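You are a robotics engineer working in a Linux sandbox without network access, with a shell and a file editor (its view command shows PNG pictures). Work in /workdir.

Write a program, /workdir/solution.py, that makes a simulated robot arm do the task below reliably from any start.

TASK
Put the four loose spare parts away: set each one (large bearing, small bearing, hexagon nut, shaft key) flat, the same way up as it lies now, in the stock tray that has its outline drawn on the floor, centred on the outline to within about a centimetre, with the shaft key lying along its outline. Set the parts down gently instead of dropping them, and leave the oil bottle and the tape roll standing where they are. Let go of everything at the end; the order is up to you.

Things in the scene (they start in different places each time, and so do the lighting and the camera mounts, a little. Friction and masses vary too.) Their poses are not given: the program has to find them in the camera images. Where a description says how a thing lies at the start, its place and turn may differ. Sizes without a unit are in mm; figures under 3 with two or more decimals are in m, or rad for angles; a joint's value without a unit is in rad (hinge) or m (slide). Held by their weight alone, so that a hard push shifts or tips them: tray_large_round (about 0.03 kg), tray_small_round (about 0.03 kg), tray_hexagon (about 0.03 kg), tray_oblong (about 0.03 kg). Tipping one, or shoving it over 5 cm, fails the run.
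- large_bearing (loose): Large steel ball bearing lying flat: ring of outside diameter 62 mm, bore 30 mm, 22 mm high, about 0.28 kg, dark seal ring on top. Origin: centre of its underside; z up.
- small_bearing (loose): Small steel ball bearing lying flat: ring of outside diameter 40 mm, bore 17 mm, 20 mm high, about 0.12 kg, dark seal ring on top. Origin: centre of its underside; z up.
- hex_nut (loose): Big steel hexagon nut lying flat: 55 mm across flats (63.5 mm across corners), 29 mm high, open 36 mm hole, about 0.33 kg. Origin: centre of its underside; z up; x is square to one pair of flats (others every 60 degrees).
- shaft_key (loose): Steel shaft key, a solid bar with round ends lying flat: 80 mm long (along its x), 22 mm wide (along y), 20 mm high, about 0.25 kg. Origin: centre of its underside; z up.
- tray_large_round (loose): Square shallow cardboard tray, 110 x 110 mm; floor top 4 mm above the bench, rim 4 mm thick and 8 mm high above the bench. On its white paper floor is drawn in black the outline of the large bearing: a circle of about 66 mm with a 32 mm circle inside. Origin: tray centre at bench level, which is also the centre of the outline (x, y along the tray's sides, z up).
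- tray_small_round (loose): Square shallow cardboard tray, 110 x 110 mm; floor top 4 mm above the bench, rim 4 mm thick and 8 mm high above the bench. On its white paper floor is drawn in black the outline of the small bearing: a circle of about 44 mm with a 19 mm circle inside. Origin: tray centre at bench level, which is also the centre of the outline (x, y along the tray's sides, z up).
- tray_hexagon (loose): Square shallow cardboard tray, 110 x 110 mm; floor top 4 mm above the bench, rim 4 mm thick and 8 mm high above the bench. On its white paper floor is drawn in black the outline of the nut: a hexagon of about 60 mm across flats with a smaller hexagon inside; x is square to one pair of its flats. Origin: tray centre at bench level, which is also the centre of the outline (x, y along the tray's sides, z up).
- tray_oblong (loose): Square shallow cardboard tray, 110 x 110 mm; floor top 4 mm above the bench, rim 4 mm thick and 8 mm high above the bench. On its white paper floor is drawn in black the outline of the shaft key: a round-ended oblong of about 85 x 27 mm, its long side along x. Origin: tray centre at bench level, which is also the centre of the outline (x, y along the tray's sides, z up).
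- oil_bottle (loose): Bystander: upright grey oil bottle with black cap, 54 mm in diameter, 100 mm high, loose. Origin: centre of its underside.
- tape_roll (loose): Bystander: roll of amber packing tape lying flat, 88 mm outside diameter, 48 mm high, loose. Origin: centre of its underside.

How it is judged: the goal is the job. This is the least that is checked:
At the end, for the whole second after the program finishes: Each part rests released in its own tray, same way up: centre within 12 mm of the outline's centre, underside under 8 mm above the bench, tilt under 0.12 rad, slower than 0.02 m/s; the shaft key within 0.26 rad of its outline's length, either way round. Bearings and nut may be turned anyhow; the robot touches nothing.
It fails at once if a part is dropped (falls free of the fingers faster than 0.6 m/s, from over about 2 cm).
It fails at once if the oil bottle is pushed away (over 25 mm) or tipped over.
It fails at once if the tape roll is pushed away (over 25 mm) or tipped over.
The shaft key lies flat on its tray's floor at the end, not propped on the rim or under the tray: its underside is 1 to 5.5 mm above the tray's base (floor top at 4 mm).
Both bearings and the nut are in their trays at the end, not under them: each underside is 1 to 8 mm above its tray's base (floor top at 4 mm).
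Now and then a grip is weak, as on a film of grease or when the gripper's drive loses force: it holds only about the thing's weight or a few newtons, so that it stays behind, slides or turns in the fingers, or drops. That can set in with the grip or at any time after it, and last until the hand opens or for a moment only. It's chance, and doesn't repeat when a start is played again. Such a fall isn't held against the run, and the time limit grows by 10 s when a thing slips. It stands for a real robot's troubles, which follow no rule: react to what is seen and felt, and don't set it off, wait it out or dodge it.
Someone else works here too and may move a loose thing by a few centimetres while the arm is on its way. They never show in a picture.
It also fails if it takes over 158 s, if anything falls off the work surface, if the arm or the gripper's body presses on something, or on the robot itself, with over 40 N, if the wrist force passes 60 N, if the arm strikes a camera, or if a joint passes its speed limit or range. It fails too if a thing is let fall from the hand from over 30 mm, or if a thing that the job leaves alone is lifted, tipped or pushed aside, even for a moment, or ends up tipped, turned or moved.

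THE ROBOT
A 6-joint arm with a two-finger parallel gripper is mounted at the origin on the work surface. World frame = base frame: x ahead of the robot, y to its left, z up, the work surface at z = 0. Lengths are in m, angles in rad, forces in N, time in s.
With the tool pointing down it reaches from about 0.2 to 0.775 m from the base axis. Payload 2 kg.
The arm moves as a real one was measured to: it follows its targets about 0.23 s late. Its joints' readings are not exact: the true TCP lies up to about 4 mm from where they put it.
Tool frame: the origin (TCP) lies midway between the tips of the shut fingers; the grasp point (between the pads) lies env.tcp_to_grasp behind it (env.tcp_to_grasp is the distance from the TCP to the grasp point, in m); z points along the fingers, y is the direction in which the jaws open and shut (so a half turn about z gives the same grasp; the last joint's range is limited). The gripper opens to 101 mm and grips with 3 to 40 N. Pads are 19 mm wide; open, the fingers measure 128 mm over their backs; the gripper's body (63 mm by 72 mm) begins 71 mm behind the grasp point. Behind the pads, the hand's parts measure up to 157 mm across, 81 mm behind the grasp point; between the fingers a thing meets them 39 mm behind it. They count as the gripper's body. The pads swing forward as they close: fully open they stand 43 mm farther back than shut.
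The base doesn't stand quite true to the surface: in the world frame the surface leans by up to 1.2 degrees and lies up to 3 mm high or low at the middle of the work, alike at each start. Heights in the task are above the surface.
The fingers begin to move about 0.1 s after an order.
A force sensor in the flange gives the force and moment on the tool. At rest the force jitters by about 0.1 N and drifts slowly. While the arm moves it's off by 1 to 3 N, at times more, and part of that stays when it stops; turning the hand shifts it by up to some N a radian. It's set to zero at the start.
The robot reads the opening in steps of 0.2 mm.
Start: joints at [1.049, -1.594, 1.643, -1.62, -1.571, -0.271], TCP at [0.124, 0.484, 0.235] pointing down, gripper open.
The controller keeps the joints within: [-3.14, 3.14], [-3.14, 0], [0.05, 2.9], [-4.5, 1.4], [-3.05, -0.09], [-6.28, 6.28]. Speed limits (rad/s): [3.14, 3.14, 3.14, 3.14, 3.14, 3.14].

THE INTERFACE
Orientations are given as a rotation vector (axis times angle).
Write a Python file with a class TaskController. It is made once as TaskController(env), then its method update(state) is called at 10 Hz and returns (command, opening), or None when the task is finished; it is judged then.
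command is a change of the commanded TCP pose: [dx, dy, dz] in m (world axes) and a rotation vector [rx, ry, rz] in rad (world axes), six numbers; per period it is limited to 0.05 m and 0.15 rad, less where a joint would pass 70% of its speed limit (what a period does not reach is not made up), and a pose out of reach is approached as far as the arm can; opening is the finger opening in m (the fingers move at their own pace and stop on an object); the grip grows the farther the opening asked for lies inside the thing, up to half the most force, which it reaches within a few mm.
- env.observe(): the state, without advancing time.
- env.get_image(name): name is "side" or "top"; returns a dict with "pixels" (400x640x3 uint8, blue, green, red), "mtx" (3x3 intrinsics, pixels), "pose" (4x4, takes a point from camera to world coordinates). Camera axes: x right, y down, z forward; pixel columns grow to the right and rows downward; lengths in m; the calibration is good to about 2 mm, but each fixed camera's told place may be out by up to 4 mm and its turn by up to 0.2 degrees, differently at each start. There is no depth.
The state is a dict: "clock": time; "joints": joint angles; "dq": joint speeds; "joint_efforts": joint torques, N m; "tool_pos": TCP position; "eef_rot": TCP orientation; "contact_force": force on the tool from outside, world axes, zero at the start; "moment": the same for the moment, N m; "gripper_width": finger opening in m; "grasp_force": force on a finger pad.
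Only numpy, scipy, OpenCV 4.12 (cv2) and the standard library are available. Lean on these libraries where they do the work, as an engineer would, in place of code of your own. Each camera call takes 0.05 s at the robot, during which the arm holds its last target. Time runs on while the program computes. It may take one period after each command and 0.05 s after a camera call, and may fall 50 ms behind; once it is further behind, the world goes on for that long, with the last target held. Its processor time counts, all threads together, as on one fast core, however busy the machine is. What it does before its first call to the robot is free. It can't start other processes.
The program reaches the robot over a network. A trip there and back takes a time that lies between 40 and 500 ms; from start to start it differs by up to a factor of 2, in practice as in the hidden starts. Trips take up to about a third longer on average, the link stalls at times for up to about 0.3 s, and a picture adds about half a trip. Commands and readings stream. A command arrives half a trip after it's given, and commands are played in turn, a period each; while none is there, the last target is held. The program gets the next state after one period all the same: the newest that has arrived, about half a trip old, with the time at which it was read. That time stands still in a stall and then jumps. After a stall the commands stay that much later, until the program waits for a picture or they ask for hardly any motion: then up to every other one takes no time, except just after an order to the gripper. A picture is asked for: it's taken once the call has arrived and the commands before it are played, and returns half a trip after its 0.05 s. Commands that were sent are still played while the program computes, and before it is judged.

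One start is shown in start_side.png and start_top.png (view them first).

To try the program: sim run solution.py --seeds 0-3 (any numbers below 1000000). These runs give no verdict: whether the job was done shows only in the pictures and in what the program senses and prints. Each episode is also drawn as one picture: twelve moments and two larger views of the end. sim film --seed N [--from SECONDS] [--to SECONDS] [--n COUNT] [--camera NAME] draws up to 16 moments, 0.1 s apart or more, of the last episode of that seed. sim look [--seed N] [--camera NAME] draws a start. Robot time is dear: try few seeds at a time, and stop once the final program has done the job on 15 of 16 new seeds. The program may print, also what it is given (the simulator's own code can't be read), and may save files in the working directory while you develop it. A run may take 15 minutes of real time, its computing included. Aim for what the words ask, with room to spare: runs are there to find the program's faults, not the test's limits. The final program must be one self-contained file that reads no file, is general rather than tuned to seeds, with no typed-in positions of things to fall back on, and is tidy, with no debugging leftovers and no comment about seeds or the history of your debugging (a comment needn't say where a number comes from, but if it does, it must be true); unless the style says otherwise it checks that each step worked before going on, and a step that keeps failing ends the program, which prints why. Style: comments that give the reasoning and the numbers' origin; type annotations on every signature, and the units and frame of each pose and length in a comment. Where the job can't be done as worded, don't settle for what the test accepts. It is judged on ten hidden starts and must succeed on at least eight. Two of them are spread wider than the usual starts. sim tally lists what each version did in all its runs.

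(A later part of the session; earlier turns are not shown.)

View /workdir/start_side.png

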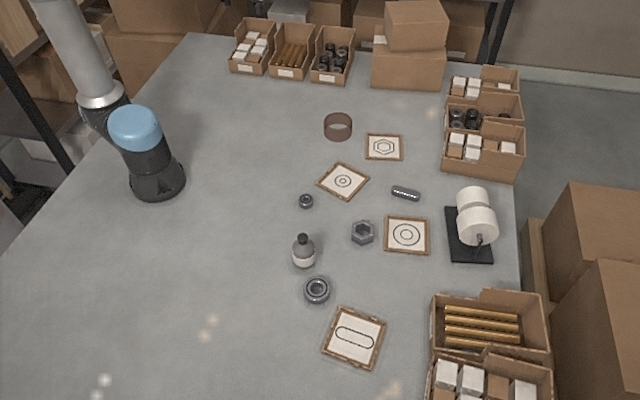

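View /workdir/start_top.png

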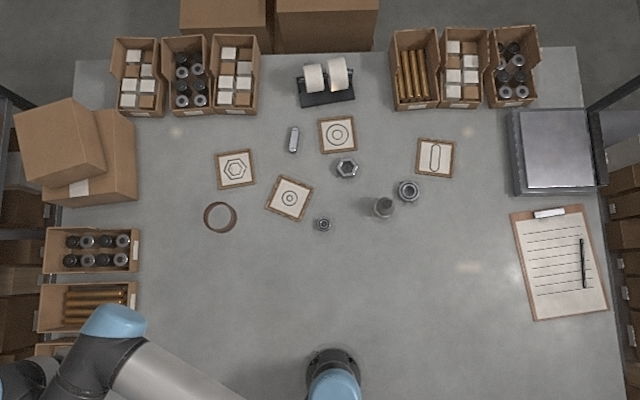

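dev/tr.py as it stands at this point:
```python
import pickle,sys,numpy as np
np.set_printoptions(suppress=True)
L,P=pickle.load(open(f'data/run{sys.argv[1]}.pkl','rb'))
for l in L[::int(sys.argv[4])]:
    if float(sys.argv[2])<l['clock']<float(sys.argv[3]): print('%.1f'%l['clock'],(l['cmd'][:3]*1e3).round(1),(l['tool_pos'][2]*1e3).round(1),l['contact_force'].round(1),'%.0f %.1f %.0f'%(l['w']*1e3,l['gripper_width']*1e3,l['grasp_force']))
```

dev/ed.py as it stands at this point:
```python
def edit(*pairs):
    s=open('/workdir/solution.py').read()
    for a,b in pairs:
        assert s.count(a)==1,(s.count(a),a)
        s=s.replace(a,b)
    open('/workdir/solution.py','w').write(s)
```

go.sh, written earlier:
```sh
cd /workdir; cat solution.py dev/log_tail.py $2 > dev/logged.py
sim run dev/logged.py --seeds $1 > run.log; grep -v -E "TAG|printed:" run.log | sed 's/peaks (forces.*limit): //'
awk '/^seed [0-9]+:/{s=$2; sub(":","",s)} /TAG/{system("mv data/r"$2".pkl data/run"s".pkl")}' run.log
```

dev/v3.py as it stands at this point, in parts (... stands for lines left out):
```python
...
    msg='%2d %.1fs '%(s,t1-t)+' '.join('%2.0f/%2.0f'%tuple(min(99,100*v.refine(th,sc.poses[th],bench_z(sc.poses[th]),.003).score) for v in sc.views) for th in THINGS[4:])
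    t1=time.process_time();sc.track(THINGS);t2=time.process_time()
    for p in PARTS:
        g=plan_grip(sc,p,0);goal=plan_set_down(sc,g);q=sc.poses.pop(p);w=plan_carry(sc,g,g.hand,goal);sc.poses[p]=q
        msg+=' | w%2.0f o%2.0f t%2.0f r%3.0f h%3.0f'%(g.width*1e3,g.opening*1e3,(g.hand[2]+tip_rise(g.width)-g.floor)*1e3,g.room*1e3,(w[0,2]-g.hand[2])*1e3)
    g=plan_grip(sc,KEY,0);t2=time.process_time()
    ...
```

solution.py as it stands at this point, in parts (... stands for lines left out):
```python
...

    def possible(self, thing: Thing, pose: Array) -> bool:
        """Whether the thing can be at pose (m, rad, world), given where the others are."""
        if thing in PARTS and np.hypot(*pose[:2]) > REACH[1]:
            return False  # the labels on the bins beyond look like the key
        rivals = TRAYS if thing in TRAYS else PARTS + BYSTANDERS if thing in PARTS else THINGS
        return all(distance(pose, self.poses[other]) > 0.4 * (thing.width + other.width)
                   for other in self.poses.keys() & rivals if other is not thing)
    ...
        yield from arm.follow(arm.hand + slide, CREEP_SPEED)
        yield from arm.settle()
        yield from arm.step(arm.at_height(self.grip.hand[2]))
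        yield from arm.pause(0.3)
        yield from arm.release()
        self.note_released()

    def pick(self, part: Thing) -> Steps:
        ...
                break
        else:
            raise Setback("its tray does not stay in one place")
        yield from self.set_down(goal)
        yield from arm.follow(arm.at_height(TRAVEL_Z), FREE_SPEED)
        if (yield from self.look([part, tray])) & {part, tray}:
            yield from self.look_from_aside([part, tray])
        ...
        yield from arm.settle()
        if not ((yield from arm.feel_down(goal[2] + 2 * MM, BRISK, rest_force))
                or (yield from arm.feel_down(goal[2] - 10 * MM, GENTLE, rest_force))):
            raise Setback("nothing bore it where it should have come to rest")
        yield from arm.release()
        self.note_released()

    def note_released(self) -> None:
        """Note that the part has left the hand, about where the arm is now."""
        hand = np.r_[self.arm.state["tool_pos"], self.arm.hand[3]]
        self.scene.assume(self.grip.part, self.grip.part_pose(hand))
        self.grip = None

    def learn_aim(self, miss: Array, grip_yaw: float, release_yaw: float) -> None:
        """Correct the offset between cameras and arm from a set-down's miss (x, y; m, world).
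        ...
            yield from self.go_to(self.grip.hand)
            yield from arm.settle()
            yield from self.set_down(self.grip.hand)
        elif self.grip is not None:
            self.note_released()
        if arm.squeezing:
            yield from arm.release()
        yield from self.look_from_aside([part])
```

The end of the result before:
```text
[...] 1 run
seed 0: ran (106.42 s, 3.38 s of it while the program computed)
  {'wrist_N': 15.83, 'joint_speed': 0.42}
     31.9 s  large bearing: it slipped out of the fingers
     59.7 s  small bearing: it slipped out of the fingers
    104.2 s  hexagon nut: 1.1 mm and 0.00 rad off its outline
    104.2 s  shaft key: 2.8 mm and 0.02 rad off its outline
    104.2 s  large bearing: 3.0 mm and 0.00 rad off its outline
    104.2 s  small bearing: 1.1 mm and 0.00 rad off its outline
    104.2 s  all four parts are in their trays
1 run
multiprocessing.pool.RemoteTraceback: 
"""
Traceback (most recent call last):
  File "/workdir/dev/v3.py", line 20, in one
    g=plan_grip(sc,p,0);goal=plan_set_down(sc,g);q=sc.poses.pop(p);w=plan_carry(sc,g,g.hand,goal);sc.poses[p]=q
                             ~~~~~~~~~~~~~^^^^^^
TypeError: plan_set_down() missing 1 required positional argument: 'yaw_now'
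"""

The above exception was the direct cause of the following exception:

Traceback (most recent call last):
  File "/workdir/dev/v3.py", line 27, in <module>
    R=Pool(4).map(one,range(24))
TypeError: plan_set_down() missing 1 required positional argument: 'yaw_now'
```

```bash
cd /workdir; sed -i 's/plan_set_down(sc,g)/plan_set_down(sc,g,0)/' dev/v3.py; python3 dev/tr.py 14 68 75 2; python3 dev/tr.py 22 77 84 2; python3 dev/show.py 14:63:95 22:71:105; cp m.png m0.png; f=$(sim film --seed 14 --from 68 --to 77 --n 8 --camera side | grep -o '/workdir.*png'); cp $f m.png
```

View /workdir/m0.png

```text
68.6 [566.  377.2  -6.1] 15.8 [-0.1  0.9  0.1] 100 99.9 0
68.8 [566.  377.2 -17.7] 15.3 [ 0.3 -0.   0.3] 100 99.9 0
69.0 [566.  377.2 -17.7] 6.7 [-0.1  0.4  0.3] 100 99.9 0
69.2 [566.  377.2 -17.7] -7.7 [-0.9  0.7  0.1] 100 99.9 0
69.4 [566.  377.2 -17.7] -15.7 [-0.2  0.4  0.3] 100 99.9 0
69.6 [566.  377.2 -17.7] -17.3 [-0.2  0.5  0.7] 89 99.9 0
69.8 [566.  377.2 -17.7] -17.6 [-0.3  0.6  0.4] 78 99.9 0
69.9 [566.  377.2 -17.7] -17.7 [-0.1  0.3  0.6] 72 91.9 0
70.2 [566.  377.2 -17.7] -17.6 [-3.7 -0.9 16.4] 72 79.2 17
70.4 [565.8 377.3 -16.7] -17.1 [0.1 0.8 5.7] 72 78.8 25
70.6 [563.7 378.1 -16.7] -17.2 [-0.2  0.9  5.5] 72 78.8 25
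70.8 [559.8 379.5 -16.7] -16.9 [0.7 0.9 0.7] 72 78.7 27
71.0 [554.7 381.4 -16.7] -16.9 [ 0.7 -0.2 -1.8] 72 78.7 28
71.2 [549.2 383.4 -16.7] -16.9 [-0.1  0.1 -1.6] 72 78.7 28
71.4 [544.1 385.3 -16.7] -16.9 [ 0.4  0.5 -2.3] 72 78.7 28
71.6 [540.3 386.7 -16.7] -16.9 [-0.  0. -2.] 72 78.7 28
71.8 [538.2 387.5 -16.7] -16.9 [ 0.5  0.6 -2. ] 72 78.7 28
72.0 [537.9 387.6 -16.7] -16.9 [-0.1  0.  -2.2] 72 78.7 28
72.2 [537.9 387.6 -16.7] -16.9 [-0.   0.1 -1.9] 72 78.7 28
72.4 [537.9 387.6 -17.7] -16.9 [-0.2  0.2 -2. ] 72 78.7 28
72.6 [537.9 387.6 -17.7] -16.9 [ 0.3  0.3 -2.4] 72 78.7 28
72.8 [537.9 387.6 -17.7] -17.2 [ 0.2 -0.1  1.3] 82 78.7 29
73.0 [537.9 387.6 -17.7] -17.3 [ 0.  -0.1  3.8] 92 78.7 29
73.2 [537.9 387.6 -17.7] -17.6 [0.  0.4 0.3] 92 81.8 0
73.4 [537.9 387.6 -14.2] -17.7 [0.  0.7 0.6] 48 91.6 0
73.6 [537.9 387.6  11.7] -17.7 [ 0.4  0.4 -0.2] 48 91.9 0
73.8 [537.9 387.6  53.7] -17.1 [ 0.5  0.4 -0.9] 48 86.5 0
74.0 [537.9 387.6  95.6] -7.0 [ 0.3 -0.2 -3.9] 48 78.4 32
74.1 [537.9 387.6 121.5] 17.1 [ 0.1  0.4 -2.6] 48 78.4 32
74.4 [537.9 387.6 125. ] 59.6 [ 0.9  0.4 -1.2] 48 78.4 32
74.6 [537.9 387.6 125. ] 98.0 [ 0.6  1.1 -3. ] 48 78.4 32
74.8 [537.9 387.6 125. ] 117.7 [ 0.7  1.2 -2.2] 48 78.4 32
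75.0 [537.9 387.6 125. ] 123.5 [-0.5  0.9 -2.9] 48 78.4 32
77.7 [ 516.1 -232.2   -2.6] 19.4 [0.9 1.8 1.2] 100 99.9 0
77.9 [ 516.1 -232.2  -14.2] 18.2 [0.6 2.1 1.1] 100 99.9 0
78.1 [ 516.1 -232.2  -14.2] 8.6 [0.2 1.5 0.4] 100 99.9 0
78.3 [ 516.1 -232.2  -14.2] -6.5 [0.5 1.6 0.4] 100 99.9 0
78.5 [ 516.1 -232.2  -14.2] -12.5 [0.9 2.1 0.3] 100 99.9 0
78.7 [ 516.1 -232.2  -14.2] -13.8 [0.9 1.8 0.8] 89 99.9 0
78.9 [ 516.1 -232.2  -14.2] -14.1 [1.4 2.3 0.9] 78 99.9 0
79.1 [ 516.1 -232.2  -14.2] -14.1 [1.2 1.8 0.7] 72 88.9 0
79.3 [ 516.1 -232.2  -14.2] -13.6 [-1.1  2.9  7.6] 72 78.8 23
79.5 [ 516.3 -232.3  -13.2] -13.7 [0.8 1.8 4.3] 72 78.7 26
79.7 [ 517.6 -233.8  -13.2] -13.8 [1.2 1.3 4. ] 72 78.7 26
79.9 [ 519.9 -236.2  -13.2] -13.5 [ 0.7  1.3 -1.8] 72 78.7 28
80.1 [ 522.5 -239.1  -13.2] -13.5 [ 0.7  1.6 -3.2] 72 78.7 29
80.3 [ 524.8 -241.5  -13.2] -13.4 [ 0.8  2.  -3.5] 72 78.7 29
80.5 [ 526.1 -243.   -13.2] -13.4 [ 0.4  1.6 -3.1] 72 78.7 29
80.7 [ 526.3 -243.1  -13.2] -13.3 [ 0.7  2.2 -1.6] 72 78.7 29
80.9 [ 526.3 -243.1  -14.2] -13.3 [ 0.3  1.8 -1.3] 72 78.7 29
81.1 [ 526.3 -243.1  -14.2] -13.3 [ 1.4  2.3 -1. ] 72 78.7 29
81.3 [ 526.3 -243.1  -14.2] -13.4 [0.3 2.3 1.7] 77 78.7 29
81.5 [ 526.3 -243.1  -14.2] -13.7 [-0.1  2.6  5. ] 87 78.7 30
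81.7 [ 526.3 -243.1  -14.2] -13.8 [0.1 2.2 4.8] 92 78.7 30
81.9 [ 526.3 -243.1  -14.2] -14.2 [0.7 2.  0.5] 92 87.0 0
82.1 [ 526.3 -243.1   -0.9] -14.1 [1.3 1.5 0.1] 48 91.9 0
82.3 [ 526.3 -243.1   33.9] -14.1 [ 0.9  1.9 -0. ] 48 91.9 0
82.5 [ 526.3 -243.1   76.9] -8.9 [ 1.9  2.3 -4.2] 48 78.4 33
82.7 [ 526.3 -243.1  111.7] 11.7 [ 0.8  1.3 -4.2] 48 78.4 33
82.9 [ 526.3 -243.1  125. ] 47.8 [ 1.7  1.1 -3.8] 48 78.4 33
83.1 [ 526.3 -243.1  125. ] 86.5 [ 0.6  1.6 -1.4] 48 78.4 33
83.3 [ 526.3 -243.1  125. ] 112.4 [ 0.8  0.9 -2.6] 48 78.4 33
83.5 [ 526.3 -243.1  125. ] 122.4 [ 1.6  1.7 -3.2] 48 78.4 33
83.7 [ 526.3 -243.1  125. ] 124.2 [ 1.9  1.7 -3.5] 48 78.4 33
83.9 [ 526.3 -243.1  125. ] 124.7 [ 1.6  2.4 -4.1] 48 78.4 33
```

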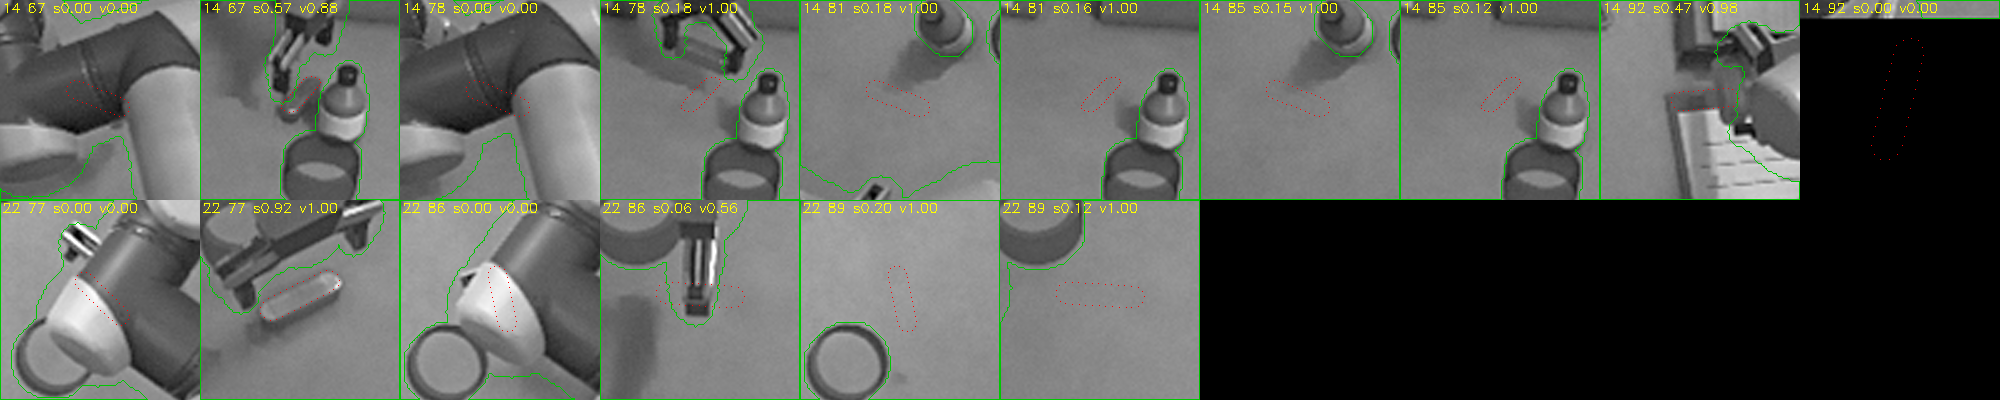

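```bash
cd /workdir/dev; python3 - <<'E'
from ed import edit
edit(
('''        yield from arm.pause(0.3)
        yield from arm.release()
        self.note_released()
''','''        yield from arm.pause(0.3)
        yield from self.let_go()
'''),
('''should have come to rest")
        yield from arm.release()
        self.note_released()
''','''should have come to rest")
        yield from self.let_go()
'''),
('''    def note_released(self) -> None:
        """Note that the part has left the hand, about where the arm is now."""
        hand = np.r_[self.arm.state["tool_pos"], self.arm.hand[3]]
        self.scene.assume(self.grip.part, self.grip.part_pose(hand))
        self.grip = None
''','''    def let_go(self) -> Steps:
        """Open the jaws if they are shut, note where that leaves the part, and rise straight up."""
        arm = self.arm
        if self.grip is not None:
            self.scene.assume(self.grip.part, self.grip.part_pose(np.r_[arm.state["tool_pos"], arm.hand[3]]))
            self.grip = None
        if arm.squeezing:
            yield from arm.release()
        yield from arm.follow(arm.at_height(TRAVEL_Z), FREE_SPEED)
'''),
('''        yield from self.set_down(goal)
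        yield from arm.follow(arm.at_height(TRAVEL_Z), FREE_SPEED)
''','''        yield from self.set_down(goal)
'''),
('''        elif self.grip is not None:
            self.note_released()
        if arm.squeezing:
            yield from arm.release()
''','''        else:
            yield from self.let_go()
'''),
('''        if thing in PARTS and np.hypot(*pose[:2]) > REACH[1]:
            return False  # the labels on the bins beyond look like the key
''','''        inside = (pose[:2] > AREA_LOW + 25 * MM).all() and (pose[:2] < AREA_HIGH - 25 * MM).all()
        if thing in PARTS and not (inside and np.hypot(*pose[:2]) < REACH[1]):
            return False  # the bins' labels and the clipboard's clip look like the key
'''))
E
cd ..; OMP_NUM_THREADS=1 python3 dev/v3.py | cut -c1-3,68-92,140-; for s in 14 22; do bash dev/go.sh $s | grep -v drawn; done
```

```bash
cd /workdir; sed -n '/^class Scene/,/^# Moving/p' solution.py
```

```bash
cd /workdir; sed -n '/^# Moving/,$p' solution.py; awk 'length>110' solution.py
```

```text
 0  | w22 o48 t 6 r 35 h 29  0.51 0.00 0.06
 1  | w22 o48 t 6 r 56 h 28  0.43 0.00 0.06
 2  | w22 o48 t 6 r 26 h 48  0.42 0.00 0.07
 3  | w22 o48 t 6 r 28 h 31  0.46 0.00 0.06
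 4  | w22 o48 t 6 r 46 h 45  0.43 0.00 0.06
 5  | w22 o48 t 6 r 69 h 28  0.40 0.00 0.06
 6  | w22 o48 t 6 r 20 h 28  0.46 0.00 0.06
 7  | w22 o40 t 6 r  9 h 30  0.49 0.00 0.06
 8  | w22 o48 t 6 r 58 h 32  0.39 0.00 0.06
 9  | w22 o40 t 6 r  6 h 28  SLIDE [0.01356443 0.02675829 0.         0.        ] 0.43 0.03 0.06
10  | w22 o48 t 6 r 52 h 47  0.40 0.00 0.07
11  | w22 o48 t 6 r 29 h 28  0.43 0.00 0.06
12  | w22 o48 t 6 r 10 h 29  0.43 0.00 0.06
13  | w22 o48 t 6 r 40 h 28  0.42 0.00 0.06
14  | w22 o40 t 6 r -0 h 47  SLIDE [-0.02813815  0.01040406  0.          0.        ] 0.42 0.03 0.06
15  | w22 o48 t 6 r 29 h 29  0.44 0.00 0.06
16  | w22 o48 t 6 r 34 h 30  0.45 0.00 0.06
17  | w22 o48 t 6 r 91 h 51  0.43 0.00 0.06
18  | w22 o48 t 6 r 25 h 28  0.46 0.00 0.06
19  | w22 o48 t 6 r 55 h 28  0.45 0.00 0.06
20  | w22 o48 t 6 r 56 h 29  0.43 0.00 0.06
21  | w22 o48 t 6 r 65 h 70  0.42 0.00 0.06
22  | w22 o40 t 6 r -1 h 28  SLIDE [ 0.01020611 -0.01099251  0.         -0.6       ] 0.43 0.03 0.06
23  | w22 o48 t 6 r  8 h 28  0.43 0.00 0.06
seed 14: ran (114.36 s, 3.15 s of it while the program computed)
  {'wrist_N': 14.66, 'joint_speed': 0.41}
     31.4 s  small bearing: it slipped out of the fingers
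       34.5 look ['small bearing'] doubt [] moved ['small bearing 7']
     74.6 s  shaft key: sliding it clear of its neighbours
       108.7 look ['shaft key', 'oblong tray'] doubt [] moved ['shaft key 5']
    111.7 s  hexagon nut: 1.5 mm and 0.00 rad off its outline
    111.7 s  shaft key: 4.9 mm and 0.00 rad off its outline
    111.7 s  large bearing: 2.4 mm and 0.00 rad off its outline
    111.7 s  small bearing: 2.0 mm and 0.00 rad off its outline
    111.7 s  all four parts are in their trays
1 run
seed 22: ran (109.84 s, 3.13 s of it while the program computed)
  {'wrist_N': 15.91, 'joint_speed': 0.36}
       67.7 look ['small bearing', 'small round tray'] doubt [('small bearing', [0.0, 1.0])] moved []
     70.2 s  shaft key: sliding it clear of its neighbours
    107.4 s  hexagon nut: 1.3 mm and 0.00 rad off its outline
    107.4 s  shaft key: 2.8 mm and 0.01 rad off its outline
    107.4 s  large bearing: 1.2 mm and 0.00 rad off its outline
    107.4 s  small bearing: 2.1 mm and 0.00 rad off its outline
    107.4 s  all four parts are in their trays
1 run
```

```text
class Scene:
    """Where the things are, kept up to date from both cameras."""

    def __init__(self, env: Any) -> None:
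        self.env = env
        self.poses: dict[Thing, Array] = {}  # m, rad, world; a part in the hand has no entry
        self.seen_from_top: set[Thing] = set()  # those whose pose rests on a clear top view
        self.corrections = np.zeros((2, 6))  # for View.correct: top camera, side camera
        self.views: list[View] = []  # top, side
        self.disagreement = 16 * MM  # m between the cameras: each 4 mm and 0.2 degrees at 1.15 m

    def photograph(self, robot: Array) -> None:
        """Take both pictures, with the robot covered by spheres (x, y, z, radius; m, world)."""
        images = [self.env.get_image(name) for name in ("top", "side")]
        self.views = [View(image["pixels"], image["mtx"], image["pose"]) for image in images]
        for view, correction in zip(self.views, self.corrections):
            view.correct(correction)
            view.cover[view.shadow(robot)] = BLOCKED

    def shade(self, bystander: Thing) -> None:
        """Mark what a bystander hides in the present pictures."""
        pose = self.poses[bystander]
        points = np.vstack([placed(c.points, pose, bench_z(pose) + c.z) for c in bystander.contours])
        for view in self.views:
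            hull = cv2.convexHull(np.round(view.project(points)).astype(np.int32))
            behind = cv2.fillConvexPoly(np.zeros_like(view.cover), hull, 1 + BYSTANDERS.index(bystander))
            view.cover = np.maximum(view.cover, behind)

    def tray_under(self, pose: Array) -> Thing | None:
        """The tray that a place (m, world) lies in."""
        for tray in self.poses.keys() & TRAYS:
            if np.abs(turn(pose[:2] - self.poses[tray][:2], -self.poses[tray][2])).max() < TRAY_SIDE / 2:
                return tray
        return None

    def underside(self, thing: Thing, pose: Array) -> float:
        """Height (m, world) at which a thing rests at pose (m, rad, world)."""
        return bench_z(pose) + (TRAY_FLOOR if thing in PARTS and self.tray_under(pose) else 0.0)

    def visibility(self, thing: Thing, pose: Array) -> Array:
        """For each camera, the share of the thing's contours that shows at pose (m, rad, world)."""
        return np.array([view.visible_share(thing, pose, self.underside(thing, pose)) for view in self.views])

    def possible(self, thing: Thing, pose: Array) -> bool:
        """Whether the thing can be at pose (m, rad, world), given where the others are."""
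        inside = (pose[:2] > AREA_LOW + 25 * MM).all() and (pose[:2] < AREA_HIGH - 25 * MM).all()
        if thing in PARTS and not (inside and np.hypot(*pose[:2]) < REACH[1]):
            return False  # the bins' labels and the clipboard's clip look like the key
        rivals = TRAYS if thing in TRAYS else PARTS + BYSTANDERS if thing in PARTS else THINGS
        return all(distance(pose, self.poses[other]) > 0.4 * (thing.width + other.width)
                   for other in self.poses.keys() & rivals if other is not thing)

    def bare_paper(self, part: Thing, pose: Array) -> bool:
        """Whether what fits a part at pose (m, rad, world) is only an outline drawn in a tray.

        Steel may glare as white as paper towards one camera, but hardly towards both.
        """
        tray = self.tray_under(pose)
        if tray is None:
            return False
        floor = self.underside(part, pose)
        face = np.vstack([placed(part.footprint * k, pose, floor + part.height) for k in (0.2, 0.45, 0.7)])
        margin = placed(polygon(4, 80 * MM), self.poses[tray], floor)
        ratios = [np.median(view.sample(view.grey, face)) / np.percentile(view.sample(view.grey, margin), 70)
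                  for view, share in zip(self.views, self.visibility(part, pose)) if share >= part.min_visible]
        return all(0.85 < ratio < 1.1 for ratio in ratios)

    def measure(self, thing: Thing, guess: Array) -> Sighting:
        """The fit near guess (m, rad, world), from all cameras that see enough of the place."""
        shares = self.visibility(thing, guess)
        used = np.flatnonzero(shares >= thing.min_visible)
        if not len(used):
            return Sighting(guess, 0.0)
        fits = [self.views[k].refine(thing, guess, self.underside(thing, guess), self.disagreement) for k in used]
        scores = np.maximum([fit.score for fit in fits], 1e-3)
        # The steep weights let a clean fit overrule a faint one.
        pose = np.average([fit.pose for fit in fits], axis=0, weights=scores ** 4)
        return Sighting(pose, float(scores.sum() / shares[used].sum()))

    def guesses(self, thing: Thing, model: Thing, near: Array | None) -> list[Array]:
        """Likely poses (m, rad, world) of a thing that looks like model, round near or anywhere."""
        if near is None:
            # The parallax in a template holds only nearby, so the bench is searched in tiles.
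            half = 0.1  # m
            xs, ys = (np.linspace(low + half, high - half, int(np.ceil((high - low) / (2 * half))))
                      for low, high in zip(SEARCH_LOW, SEARCH_HIGH))
            rough = [fit for centre in product(xs, ys)
                     for fit in self.views[0].search(model, np.array(centre), half)]
        else:
            rough = [fit for view in self.views for fit in view.search(model, near, NUDGE)]
        kept: list[Sighting] = []
        for fit in sorted(rough, key=lambda sighting: -sighting.score):
            if len(kept) == 8 or (kept and fit.score < 0.55 * kept[0].score):
                break
            if self.possible(thing, fit.pose) and all(distance(fit.pose, k.pose) > SAME_PLACE for k in kept):
                kept.append(fit)
        return [fit.pose for fit in kept]

    def find(self, thing: Thing, near: Array | None) -> bool:
        """Seek a thing round near (m, rad, world), or all over the bench; note it down if found."""
        model = thing
        if any(self.tray_under(self.poses[part]) is thing for part in self.poses.keys() & PARTS):
            model = replace(thing, contours=thing.contours[:1], period=np.pi / 2)  # outline covered
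        ranked = []
        for guess in self.guesses(thing, model, near) + ([] if near is None else [near]):
            fit = self.measure(model, guess)
            stayed = near is not None and distance(fit.pose, near) < SAME_PLACE
            if thing not in PARTS or not self.bare_paper(thing, fit.pose):
                ranked.append((fit.score + 0.1 * stayed, fit, stayed))  # things mostly stay put
            elif stayed:
                ranked.append((fit.score, fit, stayed))
        if not ranked:
            return False
        rank, best, stayed = max(ranked, key=lambda entry: entry[0])
        if rank < MIN_SCORE:
            return False
        if self.visibility(model, best.pose)[0] > 0.7:
            self.seen_from_top.add(thing)
        elif not stayed:
            # Seen from the side alone, the key's wall has the same shape as its top.
            if thing is KEY or best.score < SURE_SCORE:
                return False
            self.seen_from_top.discard(thing)
        elif thing in self.seen_from_top:
            return True  # it is still there, and the earlier measurement is the better one
        if thing in self.poses:  # a filled tray's outline keeps the direction it had
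            best.pose[2] = self.poses[thing][2] + wrap(best.pose[2] - self.poses[thing][2], model.period)
        self.poses[thing] = best.pose
        return True

    def survey(self) -> None:
        """Find everything afresh, the most distinct things first."""
        self.poses.clear()
        for thing in TRAYS + (TAPE, BOTTLE, LARGE_BEARING, NUT, SMALL_BEARING, KEY):
            if not self.find(thing, None):
                raise Setback(f"the {thing.name} is nowhere to be seen")
            if thing in BYSTANDERS:
                self.shade(thing)
            if thing is TRAYS[-1]:
                self.align_cameras(TRAYS)
        self.align_cameras(TRAYS + (LARGE_BEARING, NUT, SMALL_BEARING))

    def align_cameras(self, landmarks: Sequence[Thing]) -> None:
        """Correct both cameras by the least that makes them agree; this also averages their errors."""
        pixels, heights = [], []
        for thing in landmarks:
            pose = self.poses[thing]
            fits = [view.refine(thing, pose, bench_z(pose), self.disagreement) for view in self.views]
            if min(fit.score for fit in fits) > MIN_SCORE:
                heights.append(bench_z(pose) + thing.contours[0].z)
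                pixels.append([view.project(np.array([[*fit.pose[:2], heights[-1]]]))[0]
                               for view, fit in zip(self.views, fits)])
        if len(pixels) < 2:
            return
        spread = np.repeat([2.3 * MM, np.radians(0.115)], 3)  # of errors even within the told bounds

        def misfit(scaled: Array) -> Array:
            """Disagreements in mm, and the corrections in units of their spread."""
            places = []
            for k, view in enumerate(self.views):
                view.correct(scaled.reshape(2, 6)[k] * spread)
                places.append(view.back_project(np.array(pixels)[:, k], np.array(heights)))
            return np.r_[(places[0] - places[1]).ravel() / MM, scaled]

        self.corrections = least_squares(misfit, np.zeros(12)).x.reshape(2, 6) * spread
        for view, correction in zip(self.views, self.corrections):
            view.correct(correction)
        for thing in landmarks:
            self.poses[thing] = self.measure(thing, self.poses[thing]).pose
        self.disagreement = 6 * MM

    def track(self, things: Iterable[Thing]) -> tuple[set[Thing], set[Thing]]:
        """Update the things that show; returns those hidden and those gone from their place."""
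        hidden, gone = set(), set()
        for thing in things:
            if self.visibility(thing, self.poses[thing]).max() < thing.min_visible:
                hidden.add(thing)
            elif not self.find(thing, self.poses[thing]):
                gone.add(thing)
            if thing in BYSTANDERS:
                self.shade(thing)
        return hidden, gone

    def assume(self, part: Thing, pose: Array) -> None:
        """Take a part that has left the hand to lie at pose (m, rad, world), until it is seen."""
        self.poses[part] = pose
        self.seen_from_top.discard(part)

    def shift(self, offset: Array) -> None:
        """Move the cameras, and all they have seen, by offset (x, y; m, world)."""
        self.corrections[:, :2] += offset
        self.poses = {thing: pose + [*offset, 0.0] for thing, pose in self.poses.items()}

    def obstacles(self, without: Sequence[Thing] = ()) -> Array:
        """Points (x, y, z; m, world) on the upper edges of all that the hand must not touch."""
        corners = np.array([AREA_LOW, [AREA_HIGH[0], AREA_LOW[1]], AREA_HIGH, [AREA_LOW[0], AREA_HIGH[1]]])
        border = placed(resample(corners)[::15], np.zeros(3), 0.1)  # bins, taken as 0.1 m high
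        points = [border[border[:, 0] > AREA_LOW[0]]]  # there are none on the robot's side
        for thing, pose in self.poses.items():
            if thing not in without:
                rims = [(thing.footprint, thing.height)]
                if thing is BOTTLE:  # body, shoulder and cap
                    rims = [(thing.footprint, 70 * MM), (circle(44 * MM), 84 * MM), (circle(26 * MM), thing.height)]
                points += [placed(rim[::6], pose, self.underside(thing, pose) + z) for rim, z in rims]
        return np.vstack(points)

    def misplacement(self, part: Thing) -> tuple[float, float]:
        """How far a part is off its outline: distance (m) and, for the key alone, turn (rad)."""
        pose, outline = self.poses[part], self.poses[TRAY_OF[part]]
        return distance(pose, outline), abs(wrap(pose[2] - outline[2], np.pi)) if part is KEY else 0.0


# ----------------------------------------------------------------------------------------------
# Planning
# ----------------------------------------------------------------------------------------------

LEAST_ROOM = 7 * MM  # m; cameras and arm together aim up to about 5 mm wrong
AMPLE_ROOM = 18 * MM  # m; more than this is not worth seeking
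MAX_GRIP_YAW = 1.8  # rad, world; leaves the last joint a further half turn either way
RELEASE_GAP = 6 * MM  # m a side by which the jaws open to let go


class Grip(NamedTuple):
    """A way to take hold of a part."""

    part: Thing
    hand: Array  # hand pose at the grip (m, rad, world)
    in_hand: Array  # the part's pose in the hand's frame (m, rad)
    floor: float  # height of the part's underside at the grip (m, world)
    width: float  # m between the pads once shut on the part
    opening: float  # m between the pads on the way down
    room: float  # m to the nearest obstacle

    def part_pose(self, hand: Array) -> Array:
        """The held part's pose for a hand pose (both m, rad, world)."""
        return np.r_[hand[:2] + turn(self.in_hand, hand[3]), hand[3] + self.in_hand[2]]


def plan_grip(scene: Scene, part: Thing, yaw_now: float, by_ends: bool = False) -> Grip:
    """The grip that best keeps clear of the part's neighbours; yaw_now is the hand's (rad, world).

    The key is taken by its sides, unless by_ends is set.
    """
    pose, obstacles = scene.poses[part], scene.obstacles(without=[part])
    # Each choice bears a cost, given as the room (m) that it has to gain to be worth making.
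    # A hold is: hand yaw on the part (rad), shift along the hand's x (m), width (m), cost.
    if by_ends:
        holds = [(np.pi / 2, 0.0, KEY_LENGTH, 0.0)]
    elif part is KEY:
        holds = [(0.0, shift, part.width, abs(shift)) for shift in (0.0, -8 * MM, 8 * MM)]
    else:
        step = part.period or np.pi / 12  # the nut by its flats, one pair of which is square to its x
        holds = [(np.pi / 2 + angle, 0.0, part.width, 0.0) for angle in np.arange(0.0, np.pi - 1e-6, step)]
    gaps = [(13 * MM, 0.0), (9 * MM, 5 * MM)]  # between pad and part on the way down
    tip_heights = [(6 * MM, 0.0), (12 * MM, 10 * MM)]  # above the underside; the second clears a rim
    floor = scene.underside(part, pose)
    sight = scene.views[1].eye[:2] - pose[:2]
    options = []
    for (angle, shift, width, hold_cost), (gap, gap_cost), (tips, tip_cost) in product(holds, gaps, tip_heights):
        yaw = yaw_now + wrap(pose[2] + angle - yaw_now, np.pi)
        if abs(yaw) > MAX_GRIP_YAW:
            yaw = wrap(yaw, np.pi)
        opening = min(width + 2 * gap, 100 * MM)
        hand = np.r_[pose[:2] + turn(np.array([shift, 0.0]), yaw),
                     floor + tips - tip_rise(width), yaw]
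        room = min(clearance(hand, hand_boxes(jaws), obstacles) for jaws in (width, opening))
        # With the jaws across the side camera's line of sight, no finger hides the part.
        hiding = abs(turn(sight, -yaw)[1]) / np.linalg.norm(sight)
        merit = min(room, AMPLE_ROOM) + 3 * min(room - LEAST_ROOM, 0.0)
        merit -= hold_cost + gap_cost + tip_cost + 3 * MM * hiding + 1 * MM * abs(yaw - yaw_now)
        options.append((merit, Grip(part, hand, np.array([-shift, 0.0, pose[2] - yaw]), floor, width, opening, room)))
    return max(options, key=lambda option: option[0])[1]


def plan_slide(scene: Scene, side_grip: Grip) -> Array | None:
    """How to free a key that lies too close beside something for side_grip; None if nothing helps.

    Returns the change of hand pose (m, rad, world axes) that slides it clear, held by its ends.
    These are round and can squirt out from between the pads, so it is never carried that way.
    """
    grip = plan_grip(scene, KEY, side_grip.hand[3], by_ends=True)
    obstacles = scene.obstacles(without=[KEY])
    key_box = [KEY.width / 2, KEY_LENGTH / 2, grip.floor - grip.hand[2]]
    boxes = np.vstack([hand_boxes(grip.width), hand_boxes(grip.width + 2 * RELEASE_GAP), key_box])
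    options = []
    for length, bearing, swing in product((15 * MM, 30 * MM), np.arange(8) * np.pi / 4, (0.0, -0.6, 0.6)):
        goal = grip.hand + np.r_[turn(np.array([length, 0.0]), grip.hand[3] + bearing), 0.0, swing]
        next_grip = np.r_[goal[:2], grip.floor + 4 * MM, goal[3] + np.pi / 2]
        on_the_way = min(clearance(hand, boxes, obstacles) for hand in np.linspace(grip.hand, goal, 4)[1:])
        afterwards = clearance(next_grip, hand_boxes(side_grip.opening), obstacles)
        if min(grip.room, on_the_way, afterwards) > side_grip.room:
            merit = min(on_the_way, AMPLE_ROOM) + min(afterwards, AMPLE_ROOM)
            options.append((merit - length / 10 - 2 * MM * abs(swing), goal - grip.hand))
    return max(options, key=lambda option: option[0])[1] if options else None


def plan_set_down(scene: Scene, grip: Grip, yaw_now: float) -> Array:
    """The hand pose (m, rad, world) that rests the part on its outline; yaw_now as in plan_grip."""
    tray = TRAY_OF[grip.part]
    outline, obstacles = scene.poses[tray], scene.obstacles(without=[tray, grip.part])
    boxes = hand_boxes(grip.width + 2 * RELEASE_GAP)
    z = grip.hand[2] - grip.floor + scene.underside(grip.part, outline)
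    options = []
    for angle in np.arange(0.0, 2 * np.pi - 1e-6, grip.part.period or np.pi / 12):
        swing = wrap(outline[2] + angle - grip.in_hand[2] - grip.hand[3], 2 * np.pi)
        yaw = grip.hand[3] + swing
        hand = np.r_[outline[:2] - turn(grip.in_hand, yaw), z, yaw]
        # The less the hand turns, the more of the cameras' error cancels between grip and set-down.
        cost = 2 * MM * (abs(swing) + abs(yaw - yaw_now))
        options.append((min(clearance(hand, boxes, obstacles), AMPLE_ROOM) - cost, hand))
    return max(options, key=lambda option: option[0])[1]


def plan_carry(scene: Scene, grip: Grip, start: Array, goal: Array) -> Array:
    """Hand poses along a level way from above start to above goal (m, rad, world).

    It bends round tall things instead of rising over them where it can: a part that falls from
    low down lands the same way up and strikes nothing.
    """
    obstacles = scene.obstacles()
    obstacles = obstacles[obstacles[:, 2] > bench_z(goal) + TRAY_RIM + 6 * MM]
    boxes = hand_boxes(grip.width, grip.part, grip.in_hand[2])
    boxes[-1, 0] += abs(grip.in_hand[0])
    over_rims = max(bench_z(start), bench_z(goal)) + TRAY_RIM + 6 * MM - boxes[-1, 2]
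    over_obstacles = obstacles[:, 2] + 10 * MM - boxes[:, 2:]
    t = np.linspace(0.0, 1.0, 40)[:, None]
    span = distance(start, goal)
    across = np.r_[turn(goal - start, np.pi / 2) / max(span, MM), 0.0, 0.0]
    options = []
    for bulge in np.linspace(-0.18, 0.18, 13):  # m, at the middle of the way
        way = start + t * (goal - start) + 4 * t * (1 - t) * bulge * across
        radii = np.hypot(way[:, 0], way[:, 1])
        if bulge and (radii.min() < REACH[0] or radii.max() > REACH[1]):
            continue
        run = np.r_[0.0, np.cumsum(np.linalg.norm(np.diff(way[:, :2], axis=0), axis=1))]
        # At its ends the way is slow and may have little room; in between it keeps 30 mm.
        margin = np.minimum(6 * MM + 0.3 * np.minimum(run, run[-1] - run), 30 * MM)
        in_the_way = (level_gaps(way, boxes, obstacles) < margin[:, None, None]).any(axis=0)
        way[:, 2] = over_obstacles[in_the_way].max(initial=over_rims)
        options.append((run[-1] + 8 * way[0, 2], way))  # 1 cm less height is worth 8 cm of detour
    return min(options, key=lambda option: option[0])[1]


def plan_viewpoint(scene: Scene, things: Iterable[Thing], hand: Array, opening: float) -> Array:
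    """A hand pose near hand (m, rad, world), at its height, that bares the things to the cameras."""
    points = np.vstack([placed(circle(size)[::10], scene.poses[thing], 0.0)
                        for thing in things for size in (thing.width / 2, thing.width + NUDGE)])
    options = []
    for radius, bearing in product(np.arange(0.3, 0.7, 0.1), np.arange(-1.0, 1.35, 0.15)):  # m, rad
        pose = np.r_[turn(np.array([radius, 0.0]), bearing), hand[2:]]
        if abs(pose[1]) < AREA_HIGH[1] - 80 * MM:
            spheres = robot_spheres(pose, opening)
            top, side = (view.sample(view.shadow(spheres), points).mean() for view in scene.views)
            options.append((distance(pose, hand) + 10 * top + side, pose))  # the top view matters most
    return min(options, key=lambda option: option[0])[1]


# ----------------------------------------------------------------------------------------------
# Moving
```

```text
# Moving
# ----------------------------------------------------------------------------------------------

TRAVEL_Z = 0.125  # m, world: TCP height at which the empty hand passes over the bottle
FREE_SPEED, CARRY_SPEED, CREEP_SPEED = 0.45, 0.22, 0.03  # m/s at the fastest point of a move
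ACCELERATION = 0.8  # m/s^2
TURN_SPEED = 1.2  # rad/s; with the base turning too, the last joint stays under the controller's cap
COLLISION = 20.0  # N; well above what moving and turning put on the sensor
TOUCH = 4.0  # N upward; over the 3 N by which the sensor may be off in motion
ARM_STIFFNESS = 4700.0  # N m/rad about the shoulder; touches gave 21 N/mm at 0.5 m, 10 N/mm at 0.7 m
SQUEEZE = 8 * MM  # m by which the jaws are ordered inside a part, to reach the full 20 N


class Arm:
    """Motion primitives. Each is a generator that yields one command a period."""

    def __init__(self, state: dict[str, Any]) -> None:
        self.state = state
        self.rotation = Rotation.from_rotvec(state["eef_rot"])  # commanded, tool to world
        x_axis = self.rotation.apply([1.0, 0.0, 0.0])
        self.hand = np.r_[state["tool_pos"], np.arctan2(x_axis[1], x_axis[0])]  # commanded; m, rad, world
        self.opening = float(state["gripper_width"])  # m, commanded
        self.squeezing = False  # the jaws are ordered shut on a part
        self.holding = False  # and the part has been felt between them
        self.push = 0.0  # N on the tool, the smaller of two readings: a pad's tap shows in only one

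    def step(self, hand: Array) -> Steps:
        """Command a hand pose (m, rad, world) for one period, and watch what is held."""
        rotation = Rotation.from_euler("xz", [np.pi, hand[3]])
        command = np.r_[hand[:3] - self.hand[:3], (rotation * self.rotation.inv()).as_rotvec()]
        self.hand, self.rotation = hand.copy(), rotation
        before = self.state
        yield command
        self.push = min(np.linalg.norm(state["contact_force"]) for state in (before, self.state))
        if self.holding and self.state["gripper_width"] < self.opening + 1.5 * MM:
            self.holding = False
            raise Setback("it slipped out of the fingers")

    def pause(self, seconds: float) -> Steps:
        """Hold still."""
        for _ in range(round(seconds / PERIOD)):
            yield from self.step(self.hand)

    def at_height(self, z: float) -> Array:
        """The commanded hand pose (m, rad, world) with its height set to z (m, world)."""
        return np.r_[self.hand[:2], z, self.hand[3]]

    def follow(self, way: Array, speed: float) -> Steps:
        """Move through hand poses (m, rad, world), easing in and out, at up to speed (m/s)."""
        way = np.vstack([self.hand, way])
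        turn_arm = speed / TURN_SPEED  # m of travel that a radian counts as
        run = np.r_[0.0, np.cumsum(np.linalg.norm(np.diff(way, axis=0) * [1, 1, 1, turn_arm], axis=1))]
        seconds = max(np.pi / 2 * run[-1] / speed, np.pi * np.sqrt(run[-1] / (2 * ACCELERATION)))
        for phase in np.linspace(0.0, np.pi, int(np.ceil(seconds / PERIOD)) + 1)[1:]:
            done = run[-1] * (1 - np.cos(phase)) / 2
            target = np.array([np.interp(done, run, column) for column in way.T])
            rising = target[2] > self.hand[2]
            yield from self.step(target)
            if not rising and self.push > COLLISION:
                raise Setback("the hand ran into something")

    def settle(self, tolerance: float = 2 * MM) -> Steps:
        """Wait until the arm is within tolerance (m) of the commanded place."""
        for _ in range(30):
            if np.linalg.norm(self.state["tool_pos"] - self.hand[:3]) < tolerance:
                return
            yield from self.step(self.hand)
        self.hand[:3] = self.state["tool_pos"]  # the controller drops what it cannot reach
        raise Setback("the arm did not get where it was sent")

    def travel(self, goal: Array) -> Steps:
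        """Take the empty hand up, over everything, and down to goal (m, rad, world)."""
        if distance(self.hand, goal) > SAME_PLACE or abs(goal[3] - self.hand[3]) > 0.3:
            z = max(TRAVEL_Z, goal[2], self.hand[2])
            yield from self.follow(self.at_height(z), FREE_SPEED)
            way = np.linspace(self.hand, np.r_[goal[:2], z, goal[3]], 20)
            radii = np.linalg.norm(way[:, :2], axis=1, keepdims=True)
            way[:, :2] *= np.maximum(min(0.35, radii[0, 0], radii[-1, 0]) / radii, 1.0)  # round the base
            yield from self.follow(way, FREE_SPEED)
        yield from self.follow(goal, FREE_SPEED)

    def feel_down(self, z: float, max_force: float, rest_force: float) -> Generator[Array, None, bool]:
        """Lower the TCP to z (m, world); stops and returns True if the hand is borne up first.

        In contact the arm presses in proportion to how far the command is ahead of it. Limiting that
        lead keeps the force under about max_force (N) however late the readings come.
        rest_force is the upward force (N) read out of contact.
        """
        lead = max_force * (self.hand[0] ** 2 + self.hand[1] ** 2 - WRIST_OFFSET ** 2) / ARM_STIFFNESS  # m
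        for _ in range(300):
            reached = self.state["tool_pos"][2]
            if self.state["contact_force"][2] - rest_force > TOUCH:
                yield from self.step(self.at_height(reached))
                return True
            if reached < z + lead / 2:
                return False
            yield from self.step(self.at_height(min(self.hand[2], max(z, reached - lead, self.hand[2] - lead / 4))))
        raise Setback("the arm would not go down")

    def set_jaws(self, opening: float) -> Steps:
        """Move the jaws to opening (m) at 60 mm/s, which shoves a part instead of striking it."""
        steps = int(np.ceil(abs(opening - self.opening) / (6 * MM)))
        for self.opening in np.linspace(self.opening, opening, steps + 1)[1:]:
            yield from self.step(self.hand)

    def close_on(self, width: float) -> Steps:
        """Grip a part that should measure width (m), and check that it is held firmly."""
        self.squeezing = True
        yield from self.set_jaws(width - SQUEEZE)
        firm = 0
        for _ in range(16):
            yield from self.step(self.hand)
            measured, force = self.state["gripper_width"], self.state["grasp_force"]
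            if self.push > COLLISION:
                raise Setback("the fingertips came down on something")
            firm = firm + 1 if abs(measured - width) < 3 * MM and force > 10.0 else 0  # half the full grip
            if firm == 2:
                self.holding = True
                return
        raise Setback(f"no firm grip: the jaws stand at {measured / MM:.0f} mm with {force:.0f} N")

    def release(self) -> Steps:
        """Undo close_on, and wait until the pads stand clear of the part."""
        self.squeezing = self.holding = False
        opening = self.opening + SQUEEZE + 2 * RELEASE_GAP
        yield from self.set_jaws(opening)
        for _ in range(30):
            yield from self.step(self.hand)
            if self.state["gripper_width"] > opening - 3 * MM:
                return
        raise Setback("the jaws would not open")


# ----------------------------------------------------------------------------------------------
# The job
# ----------------------------------------------------------------------------------------------

MAX_TRIES = 5  # for each part, and for each approach
HOVER = 40 * MM  # m above the target for the last look; the side camera sees in under the hand
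HEIGHT_DOUBT = 3 * MM  # m above a part's top from where the fingers feel their way
BRISK, GENTLE = 40.0, 20.0  # N; force bounds for feeling down where no contact, or contact, is expected
TIME_LIMIT, TIME_PER_PART = 158.0, 28.0  # s: the task's limit; a slow pick and place
WELL_PLACED = (6 * MM, 0.13)  # m, rad: half of what the task allows
JUST_PLACED = (10 * MM, 0.22)  # m, rad: left alone once there is no time to do better


class TaskController:
    """Runs the job as one generator, advanced by a step in each period."""

    def __init__(self, env: Any) -> None:
        cv2.setNumThreads(1)  # all threads' time is counted, so more of them only add overhead
        self.scene = Scene(env)
        self.arm = Arm(env.observe())
        self.home = self.arm.hand.copy()  # m, rad, world: from here the arm hides none of the work
        self.grip: Grip | None = None  # how the part in the hand is held
        self.aim_doubt = (3 * MM) ** 2 * np.eye(2)  # covariance of the camera-to-arm offset (m^2, world)
        self.job = self.run()

    def update(self, state: dict[str, Any]) -> tuple[Array, float] | None:
        """The next change of TCP pose (m, rad, world axes) and finger opening (m); None at the end."""
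        self.arm.state = state
        try:
            return next(self.job), float(self.arm.opening)
        except StopIteration:
            self.report("all four parts are in their trays")
        except Setback as setback:
            self.report(f"giving up: {setback}")
        return None

    def report(self, message: str) -> None:
        """Print a message with the robot's time."""
        print(f"{self.arm.state['clock']:5.1f} s  {message}")

    def run(self) -> Steps:
        """Put parts away until a clear look at all four shows them on their outlines."""
        yield from self.survey()
        tries = dict.fromkeys(PARTS, 0)
        to_do = list(PARTS)
        while to_do:
            part = min(to_do, key=self.effort)
            tries[part] += 1
            if tries[part] > MAX_TRIES:
                raise Setback(f"the {part.name} is not in place after {MAX_TRIES} tries")
            try:
                if part is KEY:
                    yield from self.free_key()
                yield from self.pick(part)
                yield from self.place(self.grip)
                to_do.remove(part)
            except Setback as setback:
                self.report(f"{part.name}: {setback}")
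                yield from self.recover(part)
            if not to_do:
                yield from self.look_from_aside(PARTS + TRAYS)
                to_do = [part for part in PARTS if not self.in_place(part)]

    def in_place(self, part: Thing) -> bool:
        """Report how far a part lies off its outline, and say whether that is good enough."""
        limits = WELL_PLACED if self.arm.state["clock"] < TIME_LIMIT - TIME_PER_PART else JUST_PLACED
        offset, angle = self.scene.misplacement(part)
        self.report(f"{part.name}: {offset / MM:.1f} mm and {angle:.2f} rad off its outline")
        return offset <= limits[0] and angle <= limits[1]

    def effort(self, part: Thing) -> tuple[bool, bool, float]:
        """Sort key: last if another part lies in its tray, late if it is hemmed in, else nearest (m) first."""
        poses = self.scene.poses
        blocked = any(self.scene.tray_under(poses[other]) is TRAY_OF[part] for other in PARTS if other is not part)
        hemmed_in = plan_grip(self.scene, part, self.arm.hand[3]).room < AMPLE_ROOM / 2
        return blocked, hemmed_in, distance(poses[part], self.arm.hand)

    def photograph(self) -> Steps:
        """Let the arm come to rest and take both pictures."""
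        yield from self.arm.settle()
        hand, opening = self.arm.hand, self.arm.state["gripper_width"]
        spheres = robot_spheres(hand, opening)
        if self.grip is not None:
            part = self.grip.part
            z = hand[2] - self.grip.hand[2] + self.grip.floor + part.height / 2  # m, world
            middle = placed(0.75 * part.footprint[::12], self.grip.part_pose(hand), z)
            spheres = np.vstack([spheres, np.column_stack([middle, np.full(len(middle), 0.75 * part.height)])])
        self.scene.photograph(spheres)

    def survey(self) -> Steps:
        """Find everything from the start pose, with fresh pictures if the first ones fail."""
        for tries_left in (2, 1, 0):
            yield from self.photograph()
            try:
                return self.scene.survey()
            except Setback:
                if not tries_left:
                    raise

    def look(self, wanted: Sequence[Thing]) -> Generator[Array, None, set[Thing]]:
        """Look at the wanted things, the bystanders and all near the hand; returns those in doubt."""
        yield from self.photograph()
        poses = self.scene.poses
        things = [thing for thing in BYSTANDERS + TRAYS + PARTS if thing in poses and (
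            thing in BYSTANDERS or thing in wanted or distance(poses[thing], self.arm.hand) < 0.13)]
        hidden, gone = self.scene.track(things)
        return {thing for thing in hidden | gone
                if thing in wanted or (thing in gone and distance(poses[thing], self.arm.hand) < 0.16)}

    def look_from_aside(self, things: Collection[Thing]) -> Steps:
        """Move the arm out of the way to find things; as a last resort search the whole bench."""
        arm = self.arm
        hand = arm.at_height(TRAVEL_Z) if self.grip is None else arm.hand
        yield from self.go_to(plan_viewpoint(self.scene, things, hand, arm.opening))
        lost = (yield from self.look(things)) & set(things)
        if lost:
            yield from arm.travel(self.home)
            lost &= yield from self.look(lost)
        for thing in sorted(lost, key=THINGS.index):
            if not self.scene.find(thing, None):
                raise Setback(f"the {thing.name} is nowhere to be seen")

    def go_to(self, goal: Array) -> Steps:
        """Move the empty hand to goal (m, rad, world), or carry the held part to low above it."""
        if self.grip is None:
            yield from self.arm.travel(goal)
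            return
        way = plan_carry(self.scene, self.grip, self.arm.hand, goal)
        yield from self.arm.follow(way[0], CARRY_SPEED)
        yield from self.arm.follow(way, CARRY_SPEED)

    def take_hold(self, part: Thing, by_ends: bool = False) -> Steps:
        """Hover over a part, make sure that it is still there, go down and grip it."""
        arm, scene = self.arm, self.scene
        grip = plan_grip(scene, part, arm.hand[3], by_ends)
        seen_from_aside = False
        for _ in range(MAX_TRIES):
            arm.opening = grip.opening
            touch_z = grip.floor + part.height - tip_rise(grip.opening)  # TCP with tips level with its top
            yield from arm.travel(np.r_[grip.hand[:2], touch_z + HOVER, grip.hand[3]])
            doubtful = yield from self.look([part, TRAY_OF[part]])
            doubtful.discard(TRAY_OF[part])  # it is checked again before the set-down
            if doubtful and not seen_from_aside:
                yield from self.look_from_aside(doubtful)
                seen_from_aside = True
            grip = plan_grip(scene, part, grip.hand[3], by_ends)
            if distance(grip.hand, arm.hand) < SAME_PLACE:
                break
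        else:
            raise Setback("it does not stay in one place")
        arm.opening = grip.opening
        touch_z = grip.floor + part.height - tip_rise(grip.opening)
        yield from arm.travel(np.r_[grip.hand[:2], arm.hand[2], grip.hand[3]])
        rest_force = arm.state["contact_force"][2]
        yield from arm.follow(arm.at_height(max(touch_z + HEIGHT_DOUBT, grip.hand[2])), CARRY_SPEED)
        yield from arm.settle()
        if (yield from arm.feel_down(max(touch_z - HEIGHT_DOUBT, grip.hand[2]), BRISK, rest_force)):
            raise Setback("a finger met something on the way down")
        yield from arm.follow(grip.hand, CREEP_SPEED)
        yield from arm.settle()
        yield from arm.close_on(grip.width)
        self.grip = grip
        del scene.poses[part]

    def free_key(self) -> Steps:
        """If there is no room for the fingers beside the key, slide it to where there is."""
        arm = self.arm
        side_grip = plan_grip(self.scene, KEY, arm.hand[3])
        slide = plan_slide(self.scene, side_grip) if side_grip.room < LEAST_ROOM else None
        if slide is None:
            return
        self.report("shaft key: sliding it clear of its neighbours")
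        yield from self.take_hold(KEY, by_ends=True)
        yield from arm.step(arm.at_height(arm.hand[2] + 1 * MM))  # the closing pads press it down
        yield from arm.follow(arm.hand + slide, CREEP_SPEED)
        yield from arm.settle()
        yield from arm.step(arm.at_height(self.grip.hand[2]))
        yield from arm.pause(0.3)
        yield from self.let_go()

    def pick(self, part: Thing) -> Steps:
        """Grip a part and lift the pads clear of where it lay: if it stays behind, the jaws shut."""
        yield from self.take_hold(part)
        yield from self.arm.follow(self.grip.hand + [0, 0, part.height + TRAY_RIM, 0], CARRY_SPEED)
        yield from self.arm.settle()

    def place(self, grip: Grip) -> Steps:
        """Carry the held part to its tray, make sure of the tray, set the part down and check it."""
        arm, scene, part, tray = self.arm, self.scene, grip.part, TRAY_OF[grip.part]
        goal = plan_set_down(scene, grip, arm.hand[3])
        seen_from_aside = False
        for _ in range(MAX_TRIES):
            yield from self.go_to(goal)
            yield from arm.follow(arm.at_height(min(arm.hand[2], goal[2] + HOVER)), CARRY_SPEED)
            doubtful = yield from self.look([tray])
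            if doubtful and not seen_from_aside:
                yield from self.look_from_aside(doubtful)
                seen_from_aside = True
            goal = plan_set_down(scene, grip, goal[3])
            if distance(goal, arm.hand) < SAME_PLACE and abs(goal[3] - arm.hand[3]) < 0.3:
                break
        else:
            raise Setback("its tray does not stay in one place")
        yield from self.set_down(goal)
        if (yield from self.look([part, tray])) & {part, tray}:
            yield from self.look_from_aside([part, tray])
        if scene.tray_under(scene.poses[part]) is not tray:
            raise Setback("it did not end up in its tray")
        self.learn_aim(scene.poses[part][:2] - scene.poses[tray][:2], grip.hand[3], goal[3])

    def set_down(self, goal: Array) -> Steps:
        """Lower the held part until it is borne, expected at hand pose goal (m, rad, world); let go."""
        arm, grip = self.arm, self.grip
        rest_force = arm.state["contact_force"][2]
        # The part may have slid down in the pads, so feel the way from that far up.
        yield from arm.follow(goal + [0, 0, grip.part.height - 8 * MM, 0], CARRY_SPEED)
        yield from arm.settle()
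        if not ((yield from arm.feel_down(goal[2] + 2 * MM, BRISK, rest_force))
                or (yield from arm.feel_down(goal[2] - 10 * MM, GENTLE, rest_force))):
            raise Setback("nothing bore it where it should have come to rest")
        yield from self.let_go()

    def let_go(self) -> Steps:
        """Open the jaws if they are shut, note where that leaves the part, and rise straight up."""
        arm = self.arm
        if self.grip is not None:
            self.scene.assume(self.grip.part, self.grip.part_pose(np.r_[arm.state["tool_pos"], arm.hand[3]]))
            self.grip = None
        if arm.squeezing:
            yield from arm.release()
        yield from arm.follow(arm.at_height(TRAVEL_Z), FREE_SPEED)

    def learn_aim(self, miss: Array, grip_yaw: float, release_yaw: float) -> None:
        """Correct the offset between cameras and arm from a set-down's miss (x, y; m, world).

        The jaws centre a part along their travel, but across it the aiming error stays in the
        grip and is carried from grip_yaw to release_yaw (rad, world). This is a Kalman update.
        """
        if np.linalg.norm(miss) > 12 * MM:
            return  # more than calibration explains: the part slid, or the tray was moved
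        x_axis = np.array([1.0, 0.0])
        effect = np.eye(2) - np.outer(turn(x_axis, release_yaw), turn(x_axis, grip_yaw))
        doubt = self.aim_doubt + (1 * MM) ** 2 * np.eye(2)  # the offset varies over the bench
        noise = (2 * MM) ** 2 * np.eye(2)  # of a miss that is measured with 3 mm pixels
        gain = doubt @ effect.T @ np.linalg.inv(effect @ doubt @ effect.T + noise)
        self.aim_doubt = doubt - gain @ effect @ doubt
        self.scene.shift(-gain @ miss)

    def recover(self, part: Thing) -> Steps:
        """After a setback: empty the hand without dropping anything, back off and find the part again."""
        arm = self.arm
        if arm.holding:  # put it back where it came from, a place known to be free
            yield from self.go_to(self.grip.hand)
            yield from arm.settle()
            yield from self.set_down(self.grip.hand)
        else:
            yield from self.let_go()
        yield from self.look_from_aside([part])
                  for view, share in zip(self.views, self.visibility(part, pose)) if share >= part.min_visible]
        fits = [self.views[k].refine(thing, guess, self.underside(thing, guess), self.disagreement) for k in used]
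                    rims = [(thing.footprint, 70 * MM), (circle(44 * MM), 84 * MM), (circle(26 * MM), thing.height)]
    for (angle, shift, width, hold_cost), (gap, gap_cost), (tips, tip_cost) in product(holds, gaps, tip_heights):
        options.append((merit, Grip(part, hand, np.array([-shift, 0.0, pose[2] - yaw]), floor, width, opening, room)))
            yield from self.step(self.at_height(min(self.hand[2], max(z, reached - lead, self.hand[2] - lead / 4))))
        """Sort key: last if another part lies in its tray, late if it is hemmed in, else nearest (m) first."""
        blocked = any(self.scene.tray_under(poses[other]) is TRAY_OF[part] for other in PARTS if other is not part)
            spheres = np.vstack([spheres, np.column_stack([middle, np.full(len(middle), 0.75 * part.height)])])
```

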